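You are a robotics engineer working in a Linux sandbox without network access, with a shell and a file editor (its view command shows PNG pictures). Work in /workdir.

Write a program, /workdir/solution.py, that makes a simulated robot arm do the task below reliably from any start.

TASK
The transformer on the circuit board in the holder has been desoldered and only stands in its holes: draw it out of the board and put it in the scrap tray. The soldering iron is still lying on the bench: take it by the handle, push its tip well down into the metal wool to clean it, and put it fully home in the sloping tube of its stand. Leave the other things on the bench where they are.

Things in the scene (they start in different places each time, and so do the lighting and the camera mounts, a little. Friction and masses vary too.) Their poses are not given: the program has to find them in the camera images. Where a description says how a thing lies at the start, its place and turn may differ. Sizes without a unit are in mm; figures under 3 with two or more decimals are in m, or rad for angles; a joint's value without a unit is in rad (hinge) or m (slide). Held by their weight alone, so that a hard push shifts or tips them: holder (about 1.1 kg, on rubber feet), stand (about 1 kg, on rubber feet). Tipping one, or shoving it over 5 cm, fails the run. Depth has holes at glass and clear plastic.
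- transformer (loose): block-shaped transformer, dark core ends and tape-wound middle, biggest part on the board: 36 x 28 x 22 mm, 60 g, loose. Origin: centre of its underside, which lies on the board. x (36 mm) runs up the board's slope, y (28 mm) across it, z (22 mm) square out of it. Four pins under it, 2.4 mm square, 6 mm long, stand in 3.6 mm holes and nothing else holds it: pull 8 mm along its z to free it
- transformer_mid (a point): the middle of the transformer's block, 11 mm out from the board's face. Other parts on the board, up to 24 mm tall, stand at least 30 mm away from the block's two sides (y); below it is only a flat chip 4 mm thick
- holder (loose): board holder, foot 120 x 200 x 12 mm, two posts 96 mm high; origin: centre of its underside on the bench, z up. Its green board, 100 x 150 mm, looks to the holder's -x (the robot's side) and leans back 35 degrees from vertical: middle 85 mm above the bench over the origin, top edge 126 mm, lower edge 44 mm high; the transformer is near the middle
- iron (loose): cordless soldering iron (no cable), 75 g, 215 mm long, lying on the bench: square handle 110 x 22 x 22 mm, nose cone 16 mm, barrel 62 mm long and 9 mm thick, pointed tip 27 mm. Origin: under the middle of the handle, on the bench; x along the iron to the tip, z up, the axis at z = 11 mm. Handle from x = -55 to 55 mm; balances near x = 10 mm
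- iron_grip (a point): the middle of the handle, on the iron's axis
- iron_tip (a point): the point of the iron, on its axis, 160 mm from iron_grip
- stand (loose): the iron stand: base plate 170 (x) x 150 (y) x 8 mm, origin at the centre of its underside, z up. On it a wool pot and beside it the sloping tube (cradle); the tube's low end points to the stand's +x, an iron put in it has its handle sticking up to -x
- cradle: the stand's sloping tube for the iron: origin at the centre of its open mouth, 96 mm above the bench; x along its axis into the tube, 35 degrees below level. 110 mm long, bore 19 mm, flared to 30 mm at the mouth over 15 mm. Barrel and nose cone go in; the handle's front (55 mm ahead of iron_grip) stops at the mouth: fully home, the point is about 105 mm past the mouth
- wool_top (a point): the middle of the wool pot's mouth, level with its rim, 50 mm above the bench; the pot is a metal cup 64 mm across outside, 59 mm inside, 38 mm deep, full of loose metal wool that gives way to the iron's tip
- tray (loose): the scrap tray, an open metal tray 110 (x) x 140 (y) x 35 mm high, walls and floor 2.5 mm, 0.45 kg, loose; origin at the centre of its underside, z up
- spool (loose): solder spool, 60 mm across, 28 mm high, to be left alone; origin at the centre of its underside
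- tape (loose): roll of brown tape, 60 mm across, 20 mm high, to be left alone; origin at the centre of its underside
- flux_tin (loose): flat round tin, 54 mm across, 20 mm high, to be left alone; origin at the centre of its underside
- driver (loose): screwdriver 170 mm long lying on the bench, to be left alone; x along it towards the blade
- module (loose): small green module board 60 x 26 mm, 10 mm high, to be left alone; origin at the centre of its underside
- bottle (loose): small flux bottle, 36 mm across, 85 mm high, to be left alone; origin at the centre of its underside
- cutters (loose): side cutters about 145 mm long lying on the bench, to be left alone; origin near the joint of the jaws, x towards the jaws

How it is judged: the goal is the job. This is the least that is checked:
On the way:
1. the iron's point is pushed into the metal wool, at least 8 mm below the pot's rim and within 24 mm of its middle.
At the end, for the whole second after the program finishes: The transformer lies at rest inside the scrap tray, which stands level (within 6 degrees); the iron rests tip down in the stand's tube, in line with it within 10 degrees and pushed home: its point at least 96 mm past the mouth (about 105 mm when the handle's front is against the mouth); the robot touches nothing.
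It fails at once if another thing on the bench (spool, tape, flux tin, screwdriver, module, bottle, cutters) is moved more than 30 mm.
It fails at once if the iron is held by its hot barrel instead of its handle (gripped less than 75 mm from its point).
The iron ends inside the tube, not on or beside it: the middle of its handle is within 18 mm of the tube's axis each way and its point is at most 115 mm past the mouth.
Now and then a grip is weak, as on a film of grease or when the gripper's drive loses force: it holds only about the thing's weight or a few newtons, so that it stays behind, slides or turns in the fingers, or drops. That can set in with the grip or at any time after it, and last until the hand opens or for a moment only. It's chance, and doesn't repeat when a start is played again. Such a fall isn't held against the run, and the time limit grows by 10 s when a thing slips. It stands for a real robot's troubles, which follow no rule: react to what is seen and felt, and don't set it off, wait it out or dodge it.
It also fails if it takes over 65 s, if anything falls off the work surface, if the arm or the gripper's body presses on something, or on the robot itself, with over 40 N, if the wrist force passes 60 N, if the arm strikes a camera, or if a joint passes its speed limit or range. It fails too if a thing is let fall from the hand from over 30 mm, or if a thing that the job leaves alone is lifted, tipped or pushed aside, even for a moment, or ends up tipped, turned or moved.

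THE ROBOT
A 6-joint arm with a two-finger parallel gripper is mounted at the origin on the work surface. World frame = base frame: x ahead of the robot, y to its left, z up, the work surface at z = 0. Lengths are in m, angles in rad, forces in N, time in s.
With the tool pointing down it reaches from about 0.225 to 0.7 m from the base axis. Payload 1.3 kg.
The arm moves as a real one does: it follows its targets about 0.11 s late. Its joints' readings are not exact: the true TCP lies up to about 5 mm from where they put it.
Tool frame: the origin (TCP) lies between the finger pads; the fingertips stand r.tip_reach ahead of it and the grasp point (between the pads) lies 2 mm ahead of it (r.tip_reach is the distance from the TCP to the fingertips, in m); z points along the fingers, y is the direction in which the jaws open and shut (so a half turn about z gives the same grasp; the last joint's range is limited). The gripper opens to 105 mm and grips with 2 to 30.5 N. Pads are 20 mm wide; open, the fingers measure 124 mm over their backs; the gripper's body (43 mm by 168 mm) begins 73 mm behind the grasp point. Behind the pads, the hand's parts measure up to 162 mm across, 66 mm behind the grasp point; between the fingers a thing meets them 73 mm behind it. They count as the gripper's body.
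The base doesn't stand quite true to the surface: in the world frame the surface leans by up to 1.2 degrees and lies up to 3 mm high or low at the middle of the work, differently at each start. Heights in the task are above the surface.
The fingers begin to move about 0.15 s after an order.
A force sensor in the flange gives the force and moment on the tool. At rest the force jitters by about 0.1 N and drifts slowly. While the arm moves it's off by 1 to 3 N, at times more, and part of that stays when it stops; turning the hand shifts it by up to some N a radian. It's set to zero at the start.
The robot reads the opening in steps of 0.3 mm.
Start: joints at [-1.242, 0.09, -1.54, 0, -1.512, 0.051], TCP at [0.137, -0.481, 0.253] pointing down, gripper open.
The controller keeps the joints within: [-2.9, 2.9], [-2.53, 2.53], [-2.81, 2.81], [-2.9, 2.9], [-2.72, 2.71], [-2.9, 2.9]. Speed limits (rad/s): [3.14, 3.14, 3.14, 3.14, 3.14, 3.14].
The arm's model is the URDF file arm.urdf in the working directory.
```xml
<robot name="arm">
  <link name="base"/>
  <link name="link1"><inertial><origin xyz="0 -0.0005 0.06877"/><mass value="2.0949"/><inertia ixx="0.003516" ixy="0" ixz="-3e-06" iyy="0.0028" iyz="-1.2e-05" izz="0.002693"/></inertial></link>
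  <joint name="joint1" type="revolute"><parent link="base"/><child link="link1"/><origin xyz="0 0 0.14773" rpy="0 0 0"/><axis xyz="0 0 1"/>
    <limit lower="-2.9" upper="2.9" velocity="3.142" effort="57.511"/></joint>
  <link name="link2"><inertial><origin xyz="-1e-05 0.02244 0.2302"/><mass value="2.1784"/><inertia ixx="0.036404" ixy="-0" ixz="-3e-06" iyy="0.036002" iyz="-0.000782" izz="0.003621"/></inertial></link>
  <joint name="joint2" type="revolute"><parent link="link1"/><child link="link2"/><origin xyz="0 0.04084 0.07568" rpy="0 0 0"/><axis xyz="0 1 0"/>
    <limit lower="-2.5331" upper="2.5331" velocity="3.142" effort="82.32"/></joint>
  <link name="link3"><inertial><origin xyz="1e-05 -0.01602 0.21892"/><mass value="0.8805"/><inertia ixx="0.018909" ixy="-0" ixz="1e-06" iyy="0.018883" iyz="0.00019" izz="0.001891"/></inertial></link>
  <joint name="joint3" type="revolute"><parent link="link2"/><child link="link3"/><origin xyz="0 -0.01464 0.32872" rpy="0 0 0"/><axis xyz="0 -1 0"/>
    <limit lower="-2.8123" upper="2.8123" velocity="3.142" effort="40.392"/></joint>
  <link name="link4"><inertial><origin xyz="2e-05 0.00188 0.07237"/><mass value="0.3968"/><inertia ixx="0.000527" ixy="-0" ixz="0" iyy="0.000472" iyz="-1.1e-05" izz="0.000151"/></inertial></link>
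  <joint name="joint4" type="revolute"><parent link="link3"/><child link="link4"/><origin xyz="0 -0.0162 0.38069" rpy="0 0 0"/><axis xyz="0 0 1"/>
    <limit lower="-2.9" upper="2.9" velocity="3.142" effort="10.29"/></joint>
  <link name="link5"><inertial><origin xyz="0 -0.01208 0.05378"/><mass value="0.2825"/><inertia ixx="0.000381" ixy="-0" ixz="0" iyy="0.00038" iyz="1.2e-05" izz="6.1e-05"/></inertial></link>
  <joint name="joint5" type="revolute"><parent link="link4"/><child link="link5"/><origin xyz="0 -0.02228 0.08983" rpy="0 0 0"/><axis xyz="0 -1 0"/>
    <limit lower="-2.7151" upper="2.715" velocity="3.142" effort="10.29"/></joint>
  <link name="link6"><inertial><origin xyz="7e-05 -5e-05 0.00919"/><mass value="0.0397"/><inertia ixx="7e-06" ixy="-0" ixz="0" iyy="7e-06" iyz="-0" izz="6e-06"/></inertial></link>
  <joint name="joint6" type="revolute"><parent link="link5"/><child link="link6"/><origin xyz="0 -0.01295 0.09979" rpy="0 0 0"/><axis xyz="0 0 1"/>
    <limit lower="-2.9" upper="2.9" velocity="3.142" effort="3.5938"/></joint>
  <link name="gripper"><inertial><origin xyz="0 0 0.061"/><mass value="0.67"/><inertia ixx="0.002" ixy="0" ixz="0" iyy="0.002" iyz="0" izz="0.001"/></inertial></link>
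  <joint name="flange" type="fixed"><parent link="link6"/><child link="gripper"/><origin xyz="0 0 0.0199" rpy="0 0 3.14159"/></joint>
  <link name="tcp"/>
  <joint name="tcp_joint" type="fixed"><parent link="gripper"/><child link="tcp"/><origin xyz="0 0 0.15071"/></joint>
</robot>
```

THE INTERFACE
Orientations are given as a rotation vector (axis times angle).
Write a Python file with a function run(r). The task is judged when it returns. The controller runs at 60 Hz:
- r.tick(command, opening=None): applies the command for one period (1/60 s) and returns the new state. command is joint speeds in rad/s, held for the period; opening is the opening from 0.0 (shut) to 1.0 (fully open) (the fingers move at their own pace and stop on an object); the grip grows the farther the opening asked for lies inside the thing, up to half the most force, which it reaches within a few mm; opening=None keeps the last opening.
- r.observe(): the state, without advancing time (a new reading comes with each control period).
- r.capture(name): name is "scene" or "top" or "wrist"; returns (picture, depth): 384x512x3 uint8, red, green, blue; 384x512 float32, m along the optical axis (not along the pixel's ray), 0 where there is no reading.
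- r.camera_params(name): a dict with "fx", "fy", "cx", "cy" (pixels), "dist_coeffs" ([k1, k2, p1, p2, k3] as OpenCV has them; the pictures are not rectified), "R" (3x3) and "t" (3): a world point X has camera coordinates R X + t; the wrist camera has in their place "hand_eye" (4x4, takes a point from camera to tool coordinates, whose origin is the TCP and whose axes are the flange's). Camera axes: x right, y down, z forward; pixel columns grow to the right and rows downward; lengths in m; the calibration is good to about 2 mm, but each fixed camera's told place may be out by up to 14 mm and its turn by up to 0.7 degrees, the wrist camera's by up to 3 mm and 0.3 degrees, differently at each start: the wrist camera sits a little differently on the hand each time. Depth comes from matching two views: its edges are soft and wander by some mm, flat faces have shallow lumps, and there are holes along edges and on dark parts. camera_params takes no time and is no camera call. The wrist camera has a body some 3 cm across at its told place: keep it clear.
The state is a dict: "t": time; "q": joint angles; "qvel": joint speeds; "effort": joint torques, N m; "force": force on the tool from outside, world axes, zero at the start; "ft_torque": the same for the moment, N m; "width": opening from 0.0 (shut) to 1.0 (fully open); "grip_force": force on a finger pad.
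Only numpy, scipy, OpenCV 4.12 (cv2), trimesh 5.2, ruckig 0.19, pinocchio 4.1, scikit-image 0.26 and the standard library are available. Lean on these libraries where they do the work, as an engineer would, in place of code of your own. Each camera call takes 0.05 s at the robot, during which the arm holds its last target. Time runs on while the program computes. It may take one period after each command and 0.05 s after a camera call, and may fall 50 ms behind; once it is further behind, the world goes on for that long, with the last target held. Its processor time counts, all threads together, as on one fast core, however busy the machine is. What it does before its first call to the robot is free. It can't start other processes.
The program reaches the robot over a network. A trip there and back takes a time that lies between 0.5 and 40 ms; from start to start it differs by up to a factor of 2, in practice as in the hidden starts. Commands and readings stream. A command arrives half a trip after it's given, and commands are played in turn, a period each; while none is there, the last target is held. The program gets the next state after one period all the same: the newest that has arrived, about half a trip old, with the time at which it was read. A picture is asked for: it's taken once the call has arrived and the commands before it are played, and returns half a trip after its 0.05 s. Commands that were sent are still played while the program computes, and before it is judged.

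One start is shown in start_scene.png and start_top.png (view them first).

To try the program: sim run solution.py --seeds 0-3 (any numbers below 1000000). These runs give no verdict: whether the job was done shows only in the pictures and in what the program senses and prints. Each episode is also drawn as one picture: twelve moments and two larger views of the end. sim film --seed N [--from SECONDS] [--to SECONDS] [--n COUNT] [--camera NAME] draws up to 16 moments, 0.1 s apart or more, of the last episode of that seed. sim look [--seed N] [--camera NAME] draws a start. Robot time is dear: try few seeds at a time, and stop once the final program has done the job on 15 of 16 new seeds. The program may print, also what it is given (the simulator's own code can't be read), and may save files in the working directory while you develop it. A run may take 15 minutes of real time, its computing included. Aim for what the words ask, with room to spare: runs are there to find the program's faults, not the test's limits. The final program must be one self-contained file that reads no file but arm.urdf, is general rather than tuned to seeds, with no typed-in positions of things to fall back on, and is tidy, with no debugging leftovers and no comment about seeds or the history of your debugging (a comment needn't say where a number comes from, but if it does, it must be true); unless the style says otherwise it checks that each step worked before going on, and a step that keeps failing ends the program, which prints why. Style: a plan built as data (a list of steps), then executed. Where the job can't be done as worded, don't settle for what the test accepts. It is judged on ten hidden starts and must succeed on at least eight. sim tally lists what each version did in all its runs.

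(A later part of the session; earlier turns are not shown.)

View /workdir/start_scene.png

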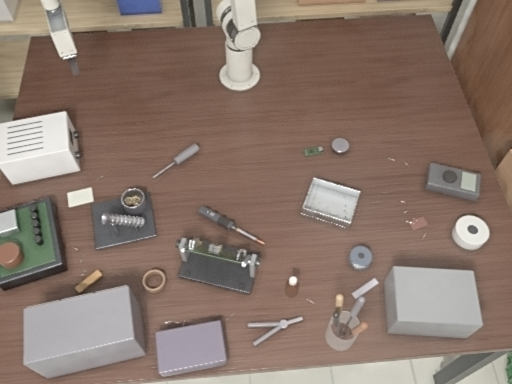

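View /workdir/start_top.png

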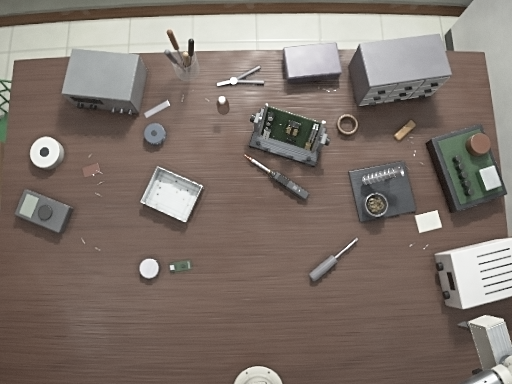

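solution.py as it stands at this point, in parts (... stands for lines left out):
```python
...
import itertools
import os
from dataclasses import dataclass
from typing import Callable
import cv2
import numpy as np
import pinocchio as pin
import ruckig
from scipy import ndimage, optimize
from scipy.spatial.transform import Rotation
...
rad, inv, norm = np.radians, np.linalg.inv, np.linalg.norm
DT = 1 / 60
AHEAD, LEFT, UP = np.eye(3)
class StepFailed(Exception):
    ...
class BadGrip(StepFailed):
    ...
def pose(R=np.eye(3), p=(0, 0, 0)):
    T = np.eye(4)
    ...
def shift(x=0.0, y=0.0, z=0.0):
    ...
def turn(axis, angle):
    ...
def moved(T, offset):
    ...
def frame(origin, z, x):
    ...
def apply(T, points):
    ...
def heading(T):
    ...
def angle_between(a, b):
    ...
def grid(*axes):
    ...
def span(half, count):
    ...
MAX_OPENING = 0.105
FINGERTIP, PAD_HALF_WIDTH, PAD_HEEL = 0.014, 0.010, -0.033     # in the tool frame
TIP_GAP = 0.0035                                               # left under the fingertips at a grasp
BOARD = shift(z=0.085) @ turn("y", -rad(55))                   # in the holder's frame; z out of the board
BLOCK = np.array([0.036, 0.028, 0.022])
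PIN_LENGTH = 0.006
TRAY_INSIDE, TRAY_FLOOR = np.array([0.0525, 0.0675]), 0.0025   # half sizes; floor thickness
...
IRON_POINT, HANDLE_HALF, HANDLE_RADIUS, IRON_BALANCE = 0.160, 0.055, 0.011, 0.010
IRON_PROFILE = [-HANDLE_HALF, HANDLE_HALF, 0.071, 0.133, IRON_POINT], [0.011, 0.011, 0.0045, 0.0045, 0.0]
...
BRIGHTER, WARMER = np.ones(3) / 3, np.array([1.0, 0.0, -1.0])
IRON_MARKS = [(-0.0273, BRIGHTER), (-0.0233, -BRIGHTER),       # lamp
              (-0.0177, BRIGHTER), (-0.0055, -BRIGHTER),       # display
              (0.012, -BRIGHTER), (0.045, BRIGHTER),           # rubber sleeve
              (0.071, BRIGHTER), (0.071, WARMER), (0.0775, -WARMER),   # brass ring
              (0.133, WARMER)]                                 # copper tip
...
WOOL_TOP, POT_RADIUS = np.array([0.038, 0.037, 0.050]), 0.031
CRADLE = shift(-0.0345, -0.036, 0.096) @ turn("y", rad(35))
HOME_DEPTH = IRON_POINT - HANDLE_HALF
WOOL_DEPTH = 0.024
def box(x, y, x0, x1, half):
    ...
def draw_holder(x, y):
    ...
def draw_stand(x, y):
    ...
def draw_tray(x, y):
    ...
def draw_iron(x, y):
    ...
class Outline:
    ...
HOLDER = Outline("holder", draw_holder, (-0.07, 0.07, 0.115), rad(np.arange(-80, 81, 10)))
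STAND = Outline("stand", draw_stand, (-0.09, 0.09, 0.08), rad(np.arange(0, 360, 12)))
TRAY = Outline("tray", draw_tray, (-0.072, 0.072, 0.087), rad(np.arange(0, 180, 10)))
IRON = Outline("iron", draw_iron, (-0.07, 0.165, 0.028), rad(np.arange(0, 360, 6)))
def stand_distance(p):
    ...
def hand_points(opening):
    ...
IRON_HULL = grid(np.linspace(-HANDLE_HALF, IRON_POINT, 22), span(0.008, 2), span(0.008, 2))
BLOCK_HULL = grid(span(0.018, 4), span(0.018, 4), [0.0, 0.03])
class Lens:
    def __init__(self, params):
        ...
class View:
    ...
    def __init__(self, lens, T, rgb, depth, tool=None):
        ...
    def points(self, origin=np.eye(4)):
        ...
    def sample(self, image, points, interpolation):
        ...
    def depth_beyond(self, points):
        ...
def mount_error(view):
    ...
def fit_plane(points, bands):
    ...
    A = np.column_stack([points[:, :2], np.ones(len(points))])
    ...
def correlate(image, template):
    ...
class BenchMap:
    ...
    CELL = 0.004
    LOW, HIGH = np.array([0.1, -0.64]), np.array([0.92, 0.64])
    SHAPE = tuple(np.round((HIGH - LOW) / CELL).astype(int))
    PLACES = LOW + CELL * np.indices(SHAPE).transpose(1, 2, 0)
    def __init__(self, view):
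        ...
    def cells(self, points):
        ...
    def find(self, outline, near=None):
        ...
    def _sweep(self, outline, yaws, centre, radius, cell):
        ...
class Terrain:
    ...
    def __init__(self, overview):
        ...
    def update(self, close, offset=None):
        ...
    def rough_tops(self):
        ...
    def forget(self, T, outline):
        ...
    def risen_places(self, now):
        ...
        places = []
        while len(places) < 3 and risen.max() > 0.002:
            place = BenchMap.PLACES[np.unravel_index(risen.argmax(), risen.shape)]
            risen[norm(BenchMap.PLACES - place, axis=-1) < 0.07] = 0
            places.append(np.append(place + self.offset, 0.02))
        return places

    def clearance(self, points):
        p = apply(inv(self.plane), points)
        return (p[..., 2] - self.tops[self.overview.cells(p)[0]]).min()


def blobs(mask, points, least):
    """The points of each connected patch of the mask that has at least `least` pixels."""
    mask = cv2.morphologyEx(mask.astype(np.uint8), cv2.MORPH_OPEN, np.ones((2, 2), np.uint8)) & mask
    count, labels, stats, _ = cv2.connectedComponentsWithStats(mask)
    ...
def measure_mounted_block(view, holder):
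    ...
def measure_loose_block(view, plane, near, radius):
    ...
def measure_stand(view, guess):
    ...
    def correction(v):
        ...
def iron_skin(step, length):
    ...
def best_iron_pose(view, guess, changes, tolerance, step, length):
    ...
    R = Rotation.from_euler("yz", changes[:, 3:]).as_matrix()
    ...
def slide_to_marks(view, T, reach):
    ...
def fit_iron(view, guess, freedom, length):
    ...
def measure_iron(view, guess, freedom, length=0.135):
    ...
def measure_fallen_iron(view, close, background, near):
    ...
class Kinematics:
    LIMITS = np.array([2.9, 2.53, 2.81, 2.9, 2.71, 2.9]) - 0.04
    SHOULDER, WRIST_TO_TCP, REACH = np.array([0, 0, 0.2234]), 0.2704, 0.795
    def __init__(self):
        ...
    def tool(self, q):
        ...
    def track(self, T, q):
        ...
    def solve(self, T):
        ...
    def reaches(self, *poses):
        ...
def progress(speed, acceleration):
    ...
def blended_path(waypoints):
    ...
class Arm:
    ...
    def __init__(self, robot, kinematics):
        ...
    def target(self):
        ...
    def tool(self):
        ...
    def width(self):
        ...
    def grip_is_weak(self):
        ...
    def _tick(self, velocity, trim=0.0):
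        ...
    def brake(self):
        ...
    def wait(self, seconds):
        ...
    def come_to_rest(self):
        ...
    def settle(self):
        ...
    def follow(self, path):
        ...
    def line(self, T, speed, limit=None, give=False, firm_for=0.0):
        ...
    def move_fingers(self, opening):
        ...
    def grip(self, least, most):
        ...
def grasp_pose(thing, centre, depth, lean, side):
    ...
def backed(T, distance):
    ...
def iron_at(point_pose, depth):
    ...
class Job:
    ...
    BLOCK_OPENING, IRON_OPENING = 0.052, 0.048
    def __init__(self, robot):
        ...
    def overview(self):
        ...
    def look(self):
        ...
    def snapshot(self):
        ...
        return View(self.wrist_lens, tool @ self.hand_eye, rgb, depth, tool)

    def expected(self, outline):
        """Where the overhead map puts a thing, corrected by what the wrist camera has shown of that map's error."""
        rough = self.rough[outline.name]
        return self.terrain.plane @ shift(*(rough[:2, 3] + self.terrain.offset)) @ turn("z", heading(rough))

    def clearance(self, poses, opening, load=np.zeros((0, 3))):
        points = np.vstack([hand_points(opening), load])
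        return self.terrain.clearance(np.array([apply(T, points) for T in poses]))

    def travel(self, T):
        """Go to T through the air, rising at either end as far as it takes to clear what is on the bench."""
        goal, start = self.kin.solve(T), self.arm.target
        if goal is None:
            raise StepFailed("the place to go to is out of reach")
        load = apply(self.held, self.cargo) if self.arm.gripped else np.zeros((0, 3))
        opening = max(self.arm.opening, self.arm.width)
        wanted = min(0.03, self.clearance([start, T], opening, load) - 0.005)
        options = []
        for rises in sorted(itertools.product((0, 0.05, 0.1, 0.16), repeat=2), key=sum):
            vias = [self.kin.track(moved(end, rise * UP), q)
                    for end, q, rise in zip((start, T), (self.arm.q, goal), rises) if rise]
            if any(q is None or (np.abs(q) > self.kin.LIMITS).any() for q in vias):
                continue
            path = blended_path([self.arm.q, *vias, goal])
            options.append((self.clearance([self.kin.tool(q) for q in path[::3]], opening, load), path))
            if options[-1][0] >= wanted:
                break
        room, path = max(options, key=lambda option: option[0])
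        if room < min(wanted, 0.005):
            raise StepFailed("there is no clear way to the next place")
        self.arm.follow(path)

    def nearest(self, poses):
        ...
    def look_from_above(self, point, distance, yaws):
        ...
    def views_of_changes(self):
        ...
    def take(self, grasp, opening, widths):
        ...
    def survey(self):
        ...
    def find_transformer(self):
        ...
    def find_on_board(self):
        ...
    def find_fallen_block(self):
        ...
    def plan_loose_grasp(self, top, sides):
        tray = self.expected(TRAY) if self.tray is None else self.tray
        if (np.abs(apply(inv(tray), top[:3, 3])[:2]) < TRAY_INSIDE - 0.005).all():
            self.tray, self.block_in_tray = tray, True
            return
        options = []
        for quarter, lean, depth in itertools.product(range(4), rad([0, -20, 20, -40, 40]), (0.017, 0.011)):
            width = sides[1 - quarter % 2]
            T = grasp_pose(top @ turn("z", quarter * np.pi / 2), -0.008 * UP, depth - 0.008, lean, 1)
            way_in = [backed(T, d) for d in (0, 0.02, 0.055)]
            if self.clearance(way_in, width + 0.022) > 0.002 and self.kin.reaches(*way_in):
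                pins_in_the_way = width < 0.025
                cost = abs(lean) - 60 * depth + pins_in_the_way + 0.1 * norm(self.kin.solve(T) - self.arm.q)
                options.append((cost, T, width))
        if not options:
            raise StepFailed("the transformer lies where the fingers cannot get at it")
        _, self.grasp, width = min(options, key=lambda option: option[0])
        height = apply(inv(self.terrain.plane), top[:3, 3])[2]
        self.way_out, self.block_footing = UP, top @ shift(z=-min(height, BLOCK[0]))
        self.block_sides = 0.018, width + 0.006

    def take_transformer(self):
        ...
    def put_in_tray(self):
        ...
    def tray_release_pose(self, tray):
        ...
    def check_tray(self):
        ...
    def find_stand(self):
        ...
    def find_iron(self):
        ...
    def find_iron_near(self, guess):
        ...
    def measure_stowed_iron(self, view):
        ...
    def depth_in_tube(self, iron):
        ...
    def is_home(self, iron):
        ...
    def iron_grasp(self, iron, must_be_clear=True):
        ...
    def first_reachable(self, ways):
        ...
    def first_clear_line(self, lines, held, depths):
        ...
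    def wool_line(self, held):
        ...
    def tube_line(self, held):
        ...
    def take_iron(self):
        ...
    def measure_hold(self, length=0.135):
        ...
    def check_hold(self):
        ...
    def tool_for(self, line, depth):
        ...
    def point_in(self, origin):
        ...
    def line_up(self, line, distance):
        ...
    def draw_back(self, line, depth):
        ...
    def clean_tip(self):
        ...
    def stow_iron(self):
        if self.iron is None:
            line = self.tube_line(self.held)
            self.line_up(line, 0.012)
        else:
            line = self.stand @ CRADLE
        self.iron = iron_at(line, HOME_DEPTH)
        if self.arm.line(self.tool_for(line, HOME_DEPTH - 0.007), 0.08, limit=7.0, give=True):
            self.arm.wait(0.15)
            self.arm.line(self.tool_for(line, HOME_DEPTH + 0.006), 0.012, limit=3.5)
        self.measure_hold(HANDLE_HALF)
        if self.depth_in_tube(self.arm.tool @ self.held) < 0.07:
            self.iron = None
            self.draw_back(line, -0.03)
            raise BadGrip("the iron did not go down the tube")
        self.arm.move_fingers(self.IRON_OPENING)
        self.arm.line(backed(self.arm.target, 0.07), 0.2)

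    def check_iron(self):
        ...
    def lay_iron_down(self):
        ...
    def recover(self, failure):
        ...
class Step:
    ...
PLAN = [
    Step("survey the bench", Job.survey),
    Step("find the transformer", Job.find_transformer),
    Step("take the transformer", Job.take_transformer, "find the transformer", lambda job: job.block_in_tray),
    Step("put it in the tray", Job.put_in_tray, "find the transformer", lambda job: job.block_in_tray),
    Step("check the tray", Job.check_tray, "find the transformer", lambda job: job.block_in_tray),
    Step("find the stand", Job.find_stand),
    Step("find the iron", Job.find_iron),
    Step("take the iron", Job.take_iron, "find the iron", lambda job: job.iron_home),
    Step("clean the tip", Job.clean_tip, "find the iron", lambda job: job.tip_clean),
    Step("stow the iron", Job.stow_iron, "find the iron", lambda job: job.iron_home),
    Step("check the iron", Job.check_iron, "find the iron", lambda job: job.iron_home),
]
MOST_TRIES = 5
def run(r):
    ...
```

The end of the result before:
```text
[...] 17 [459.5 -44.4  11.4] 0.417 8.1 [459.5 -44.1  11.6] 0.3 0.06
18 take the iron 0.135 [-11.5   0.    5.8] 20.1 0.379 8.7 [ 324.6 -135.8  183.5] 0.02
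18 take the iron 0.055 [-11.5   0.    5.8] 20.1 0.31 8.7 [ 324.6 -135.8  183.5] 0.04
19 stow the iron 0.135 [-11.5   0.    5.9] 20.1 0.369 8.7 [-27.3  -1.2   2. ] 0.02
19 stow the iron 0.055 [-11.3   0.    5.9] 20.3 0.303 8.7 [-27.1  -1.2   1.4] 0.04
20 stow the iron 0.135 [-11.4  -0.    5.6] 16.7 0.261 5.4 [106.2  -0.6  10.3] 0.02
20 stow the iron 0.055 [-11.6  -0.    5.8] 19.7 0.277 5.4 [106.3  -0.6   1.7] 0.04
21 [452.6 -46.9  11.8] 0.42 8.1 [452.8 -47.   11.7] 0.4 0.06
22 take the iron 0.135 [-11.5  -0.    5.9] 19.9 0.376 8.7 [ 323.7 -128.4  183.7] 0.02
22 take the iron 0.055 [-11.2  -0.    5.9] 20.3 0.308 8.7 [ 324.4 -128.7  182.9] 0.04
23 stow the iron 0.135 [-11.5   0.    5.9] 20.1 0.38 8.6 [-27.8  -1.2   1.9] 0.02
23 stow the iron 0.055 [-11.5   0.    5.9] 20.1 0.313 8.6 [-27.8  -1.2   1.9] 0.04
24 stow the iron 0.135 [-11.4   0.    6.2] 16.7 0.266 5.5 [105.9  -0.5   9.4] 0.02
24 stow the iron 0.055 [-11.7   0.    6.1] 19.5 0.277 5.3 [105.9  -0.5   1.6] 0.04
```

```bash
cd /workdir; cat > dev/ed.py <<'E'
s=open('/workdir/solution.py').read()
def rep(a,b,n=1):
    global s
    assert s.count(a)==n,(a,s.count(a));s=s.replace(a,b)
def between(a,b,new):
    global s
    i=s.index(a);j=s.index(b,i);s=s[:i]+new+s[j:]
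def save():open('/workdir/solution.py','w').write(s)
E
python3 - <<'E'
import sys;sys.path.insert(0,'dev')
from ed import *
rep('''    def clearance(self, points):
        p = apply(inv(self.plane), points)
        return (p[..., 2] - self.tops[self.overview.cells(p)[0]]).min()
''','''    def headroom(self, poses, points):
        """For each pose, the least height of the points that it carries above what stands below them."""
        p = np.array([apply(inv(self.plane) @ T, points) for T in poses])
        return (p[..., 2] - self.tops[self.overview.cells(p)[0]]).min(1)
''')
between('    def clearance(self, poses','    def travel','''    def clearance(self, poses, opening):
        return self.terrain.headroom(poses, hand_points(opening)).min()

''')
between('        load = apply(self.held','        options = []\n        for rises','''        points = hand_points(max(self.arm.opening, self.arm.width))
        if self.arm.gripped:
            points = np.vstack([points, apply(self.held, self.cargo)])
''')
between('            options.append((self.clearance([self.kin','        self.arm.follow','''            poses = np.array([start, *map(self.kin.tool, path[::3]), T])
            room = self.terrain.headroom(poses, points)
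            near_ends = [room[end] - 0.004 + 0.25 * norm(poses[:, :3, 3] - poses[end, :3, 3], axis=1) for end in (0, -1)]
            options.append(((room - np.minimum(np.minimum(*near_ends), 0.03)).min(), path))
            if options[-1][0] >= 0:
                break
        spare, path = max(options, key=lambda option: option[0])
        if spare < -0.02:
            raise StepFailed("there is no clear way to the next place")
''')
between('        self.measure_hold(HANDLE_HALF)','        self.arm.move_fingers(self.IRON_OPENING)','''        try:
            self.measure_hold(HANDLE_HALF)
            if self.depth_in_tube(self.arm.tool @ self.held) < 0.07:
                raise BadGrip("the iron did not go down the tube")
        except BadGrip:
            self.iron = None
            self.draw_back(line, -0.03)
            raise
''')
save()
E
cat > dev/go.sh <<'E'
cd /workdir; sim run ${2:-dev/rec.py} --seeds $1 | grep -v "^  printed" | sed 's/(forces smoothed.*limit)//'
E
rm data/run_*.txt; cp data/run_665_139.pkl data/first.pkl; bash dev/go.sh 0-3; tail -n 100 data/run_*.txt
```

```text
seed 0: ran (30.25 s, 0.36 s of it while the program computed)
  peaks : {'wrist_N': 6.4, 'joint_speed': 0.73}
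    The iron's point is 104 mm past the tube's mouth.
    Done after 28.9 s.
    tag 721_087
seed 1: ran (30.71 s, 0.41 s of it while the program computed)
  peaks : {'wrist_N': 6.1, 'joint_speed': 0.72}
    The iron's point is 106 mm past the tube's mouth.
    Done after 29.3 s.
    tag 665_139
seed 2: ran (45.91 s, 0.56 s of it while the program computed)
  peaks : {'wrist_N': 4.42, 'joint_speed': 0.73}
    17.6 s, take the iron: the iron slid 18 mm and turned 1 degrees in the fingers
    24.5 s, take the iron: the iron slid 18 mm and turned 1 degrees in the fingers
    30.9 s, take the iron: the iron is not to be seen in the hand
    37.9 s, take the iron: the iron slid 18 mm and turned 0 degrees in the fingers
    44.5 s, take the iron: the iron slid 19 mm and turned 1 degrees in the fingers
    Giving up: 'take the iron' failed 5 times.
    tag 642_101
seed 3: ran (29.49 s, 0.45 s of it while the program computed)
  peaks : {'wrist_N': 6.97, 'joint_speed': 0.63}
    The iron's point is 103 mm past the tube's mouth.
    Done after 28.0 s.
    tag 667_100
seed 0 drawn, picture: /workdir/pics/film_21_0.png
seed 1 drawn, picture: /workdir/pics/film_21_1.png
seed 2 drawn, picture: /workdir/pics/film_21_2.png
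seed 3 drawn, picture: /workdir/pics/film_21_3.png
4 run
==> data/run_642_101.txt <==
0.0 survey the bench
0.0 find the transformer
2.4 take the transformer
3.9   line True lim 9.0 maxF 1.9 endF [-0.   0.6  1.3] left 0.0
4.4   grip 28.0 15.2
5.1   line True lim 14.0 maxF 2.8 endF [-1.   0.1 -1.7] left 0.0
5.8 put it in the tray
9.2   line True lim 5.0 maxF 1.8 endF [ 0.4 -0.3 -0.7] left 0.0
10.9 check the tray
11.1 find the stand
13.0 find the iron
14.7 take the iron
16.2   line True lim 9.0 maxF 2.0 endF [ 0.4 -0.7 -0.1] left 0.0
16.8   grip 21.9 15.1
17.5   held [-25.3   0.   -1. ] 20.8 side 1.0 F 15.1
18.8   line True lim 5.0 maxF 1.6 endF [0.2 0.4 0.1] left 0.0
20.0 find the iron
20.9 take the iron
23.1   line True lim 9.0 maxF 1.5 endF [ 0.   0.2 -0.5] left 0.0
23.7   grip 21.9 15.1
24.4   held [-25.7  -0.   -1.4] 21.3 side 1.0 F 15.1
25.7   line True lim 5.0 maxF 2.2 endF [ 0.1 -0.4  0.7] left 0.0
26.9 find the iron
27.9 take the iron
29.5   line True lim 9.0 maxF 1.4 endF [-0.2 -0.   0.1] left 0.0
30.1   grip 21.9 15.1
30.9   held [-9.4 -0.   6.3] 20.0 side 1.0 F 15.1
32.3   line True lim 5.0 maxF 1.4 endF [0.6 0.2 0.1] left 0.0
33.6 find the iron
34.3 take the iron
36.5   line True lim 9.0 maxF 2.1 endF [-0.4 -0.7  0.4] left 0.0
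37.0   grip 21.9 15.2
37.8   held [-27.9   0.    5.7] -0.4 side 1.0 F 15.2
39.2   line True lim 5.0 maxF 1.0 endF [ 0.1 -0.6  0.1] left 0.0
40.5 find the iron
41.4 take the iron
43.1   line True lim 9.0 maxF 1.5 endF [-0.2  0.7  0.9] left 0.0
43.7   grip 21.9 15.2
44.5   held [-26.4  -0.   -1.1] 19.4 side 1.0 F 15.2

==> data/run_665_139.txt <==
0.0 survey the bench
0.0 find the transformer
2.1 take the transformer
3.7   line True lim 9.0 maxF 1.5 endF [ 0.5  0.2 -0.9] left 0.0
4.2   grip 28.0 15.2
4.9   line True lim 14.0 maxF 2.4 endF [ 0.1 -0.3 -1.7] left 0.0
5.6 put it in the tray
9.1   line True lim 5.0 maxF 1.5 endF [0.8 0.  0.4] left 0.0
11.0 check the tray
11.2 find the stand
13.4 find the iron
15.1 take the iron
17.0   line True lim 9.0 maxF 1.2 endF [ 0.4 -0.3 -0.1] left 0.0
17.6   grip 21.9 15.2
18.4   held [-8.9  0.   5.9] 20.2 side 1.0 F 15.2
18.4 clean the tip
19.9   held [-9.1  0.   6.1] 20.0 side 1.0 F 15.2
21.6   line True lim 8.0 maxF 1.7 endF [ 0.   0.1 -0.1] left 0.0
21.7   held [-8.9  0.   5.9] 20.2 side 1.0 F 15.2
21.7   point in line [27.7 -0.1 -0.2] wool [  7.6  -0.1 -24.1]
22.5 stow the iron
24.1   held [-8.7  0.   6.3] 20.0 side 1.0 F 15.2
26.4   line True lim 7.0 maxF 1.5 endF [-0.6 -0.2 -0.5] left 0.0
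27.6   line False lim 3.5 maxF 4.8 endF [-0.3 -4.2  2.4] left 0.7
27.8   held [-8.9 -0.   5.9] 20.2 side 1.0 F 15.2
29.1 check the iron

==> data/run_667_100.txt <==
0.0 survey the bench
0.0 find the transformer
1.9 take the transformer
3.5   line True lim 9.0 maxF 1.7 endF [ 0.  -0.3  0.1] left 0.0
4.7   grip 28.0 15.2
5.3   line True lim 14.0 maxF 3.2 endF [ 1.4  0.5 -1.8] left 0.0
6.0 put it in the tray
8.9   line True lim 5.0 maxF 1.5 endF [-0.   0.3 -0.7] left 0.0
10.8 check the tray
11.0 find the stand
12.5 find the iron
13.8 take the iron
15.6   line True lim 9.0 maxF 2.1 endF [1.6 0.4 0.7] left 0.0
16.8   grip 21.9 15.2
17.6   held [-9.6 -0.   7.5] -0.4 side 1.0 F 15.2
17.6 clean the tip
19.1   held [-10.1  -0.    7.2] -0.2 side 1.0 F 15.2
20.8   line True lim 8.0 maxF 1.9 endF [-0.8  0.5 -1.1] left 0.0
21.0   held [-9.8  0.   7.4] -0.2 side 1.0 F 15.2
21.0   point in line [27.7 -0.7  0.3] wool [  8.1  -0.7 -23.8]
21.8 stow the iron
23.0   held [-10.    0.    7.5] -0.2 side 1.0 F 15.2
25.3   line True lim 7.0 maxF 1.6 endF [ 0.4 -0.8 -0.6] left 0.0
26.3   line False lim 3.5 maxF 4.6 endF [-0.9 -3.7  2.6] left 2.5
26.5   held [-9.8 -0.   7.3] -0.7 side 1.0 F 15.2
27.8 check the iron

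==> data/run_721_087.txt <==
0.0 survey the bench
0.0 find the transformer
2.1 take the transformer
3.7   line True lim 9.0 maxF 1.5 endF [-0.6  0.5 -0.1] left 0.0
4.8   grip 28.0 15.2
5.5   line True lim 14.0 maxF 3.2 endF [ 0.8  0.6 -1.2] left 0.0
6.2 put it in the tray
9.4   line True lim 5.0 maxF 2.1 endF [-0.9 -0.1  0. ] left 0.0
11.2 check the tray
11.4 find the stand
13.3 find the iron
14.8 take the iron
16.5   line True lim 9.0 maxF 2.0 endF [-1.3  0.1  0.4] left 0.0
17.1   grip 21.9 15.2
17.9   held [10.3 -0.   6.3] 20.2 side -1.0 F 15.2
17.9 clean the tip
20.0   held [10.4 -0.   6. ] 20.2 side -1.0 F 15.2
21.9   line True lim 8.0 maxF 1.8 endF [0.1 0.2 0.8] left 0.0
22.1   held [10.7  0.   6.2] 20.0 side -1.0 F 15.2
22.1   point in line [27.5  0.   0.6] wool [  8.2   0.  -23.5]
22.9 stow the iron
23.9   held [10.1 -0.   6.4] 20.2 side -1.0 F 15.2
26.2   line True lim 7.0 maxF 2.4 endF [-0.2 -0.5 -0.5] left 0.0
27.2   line False lim 3.5 maxF 5.1 endF [-1.4 -3.4  3.5] left 3.7
27.3   held [10.4 -0.   6.3] 20.2 side -1.0 F 15.2
28.6 check the iron
```

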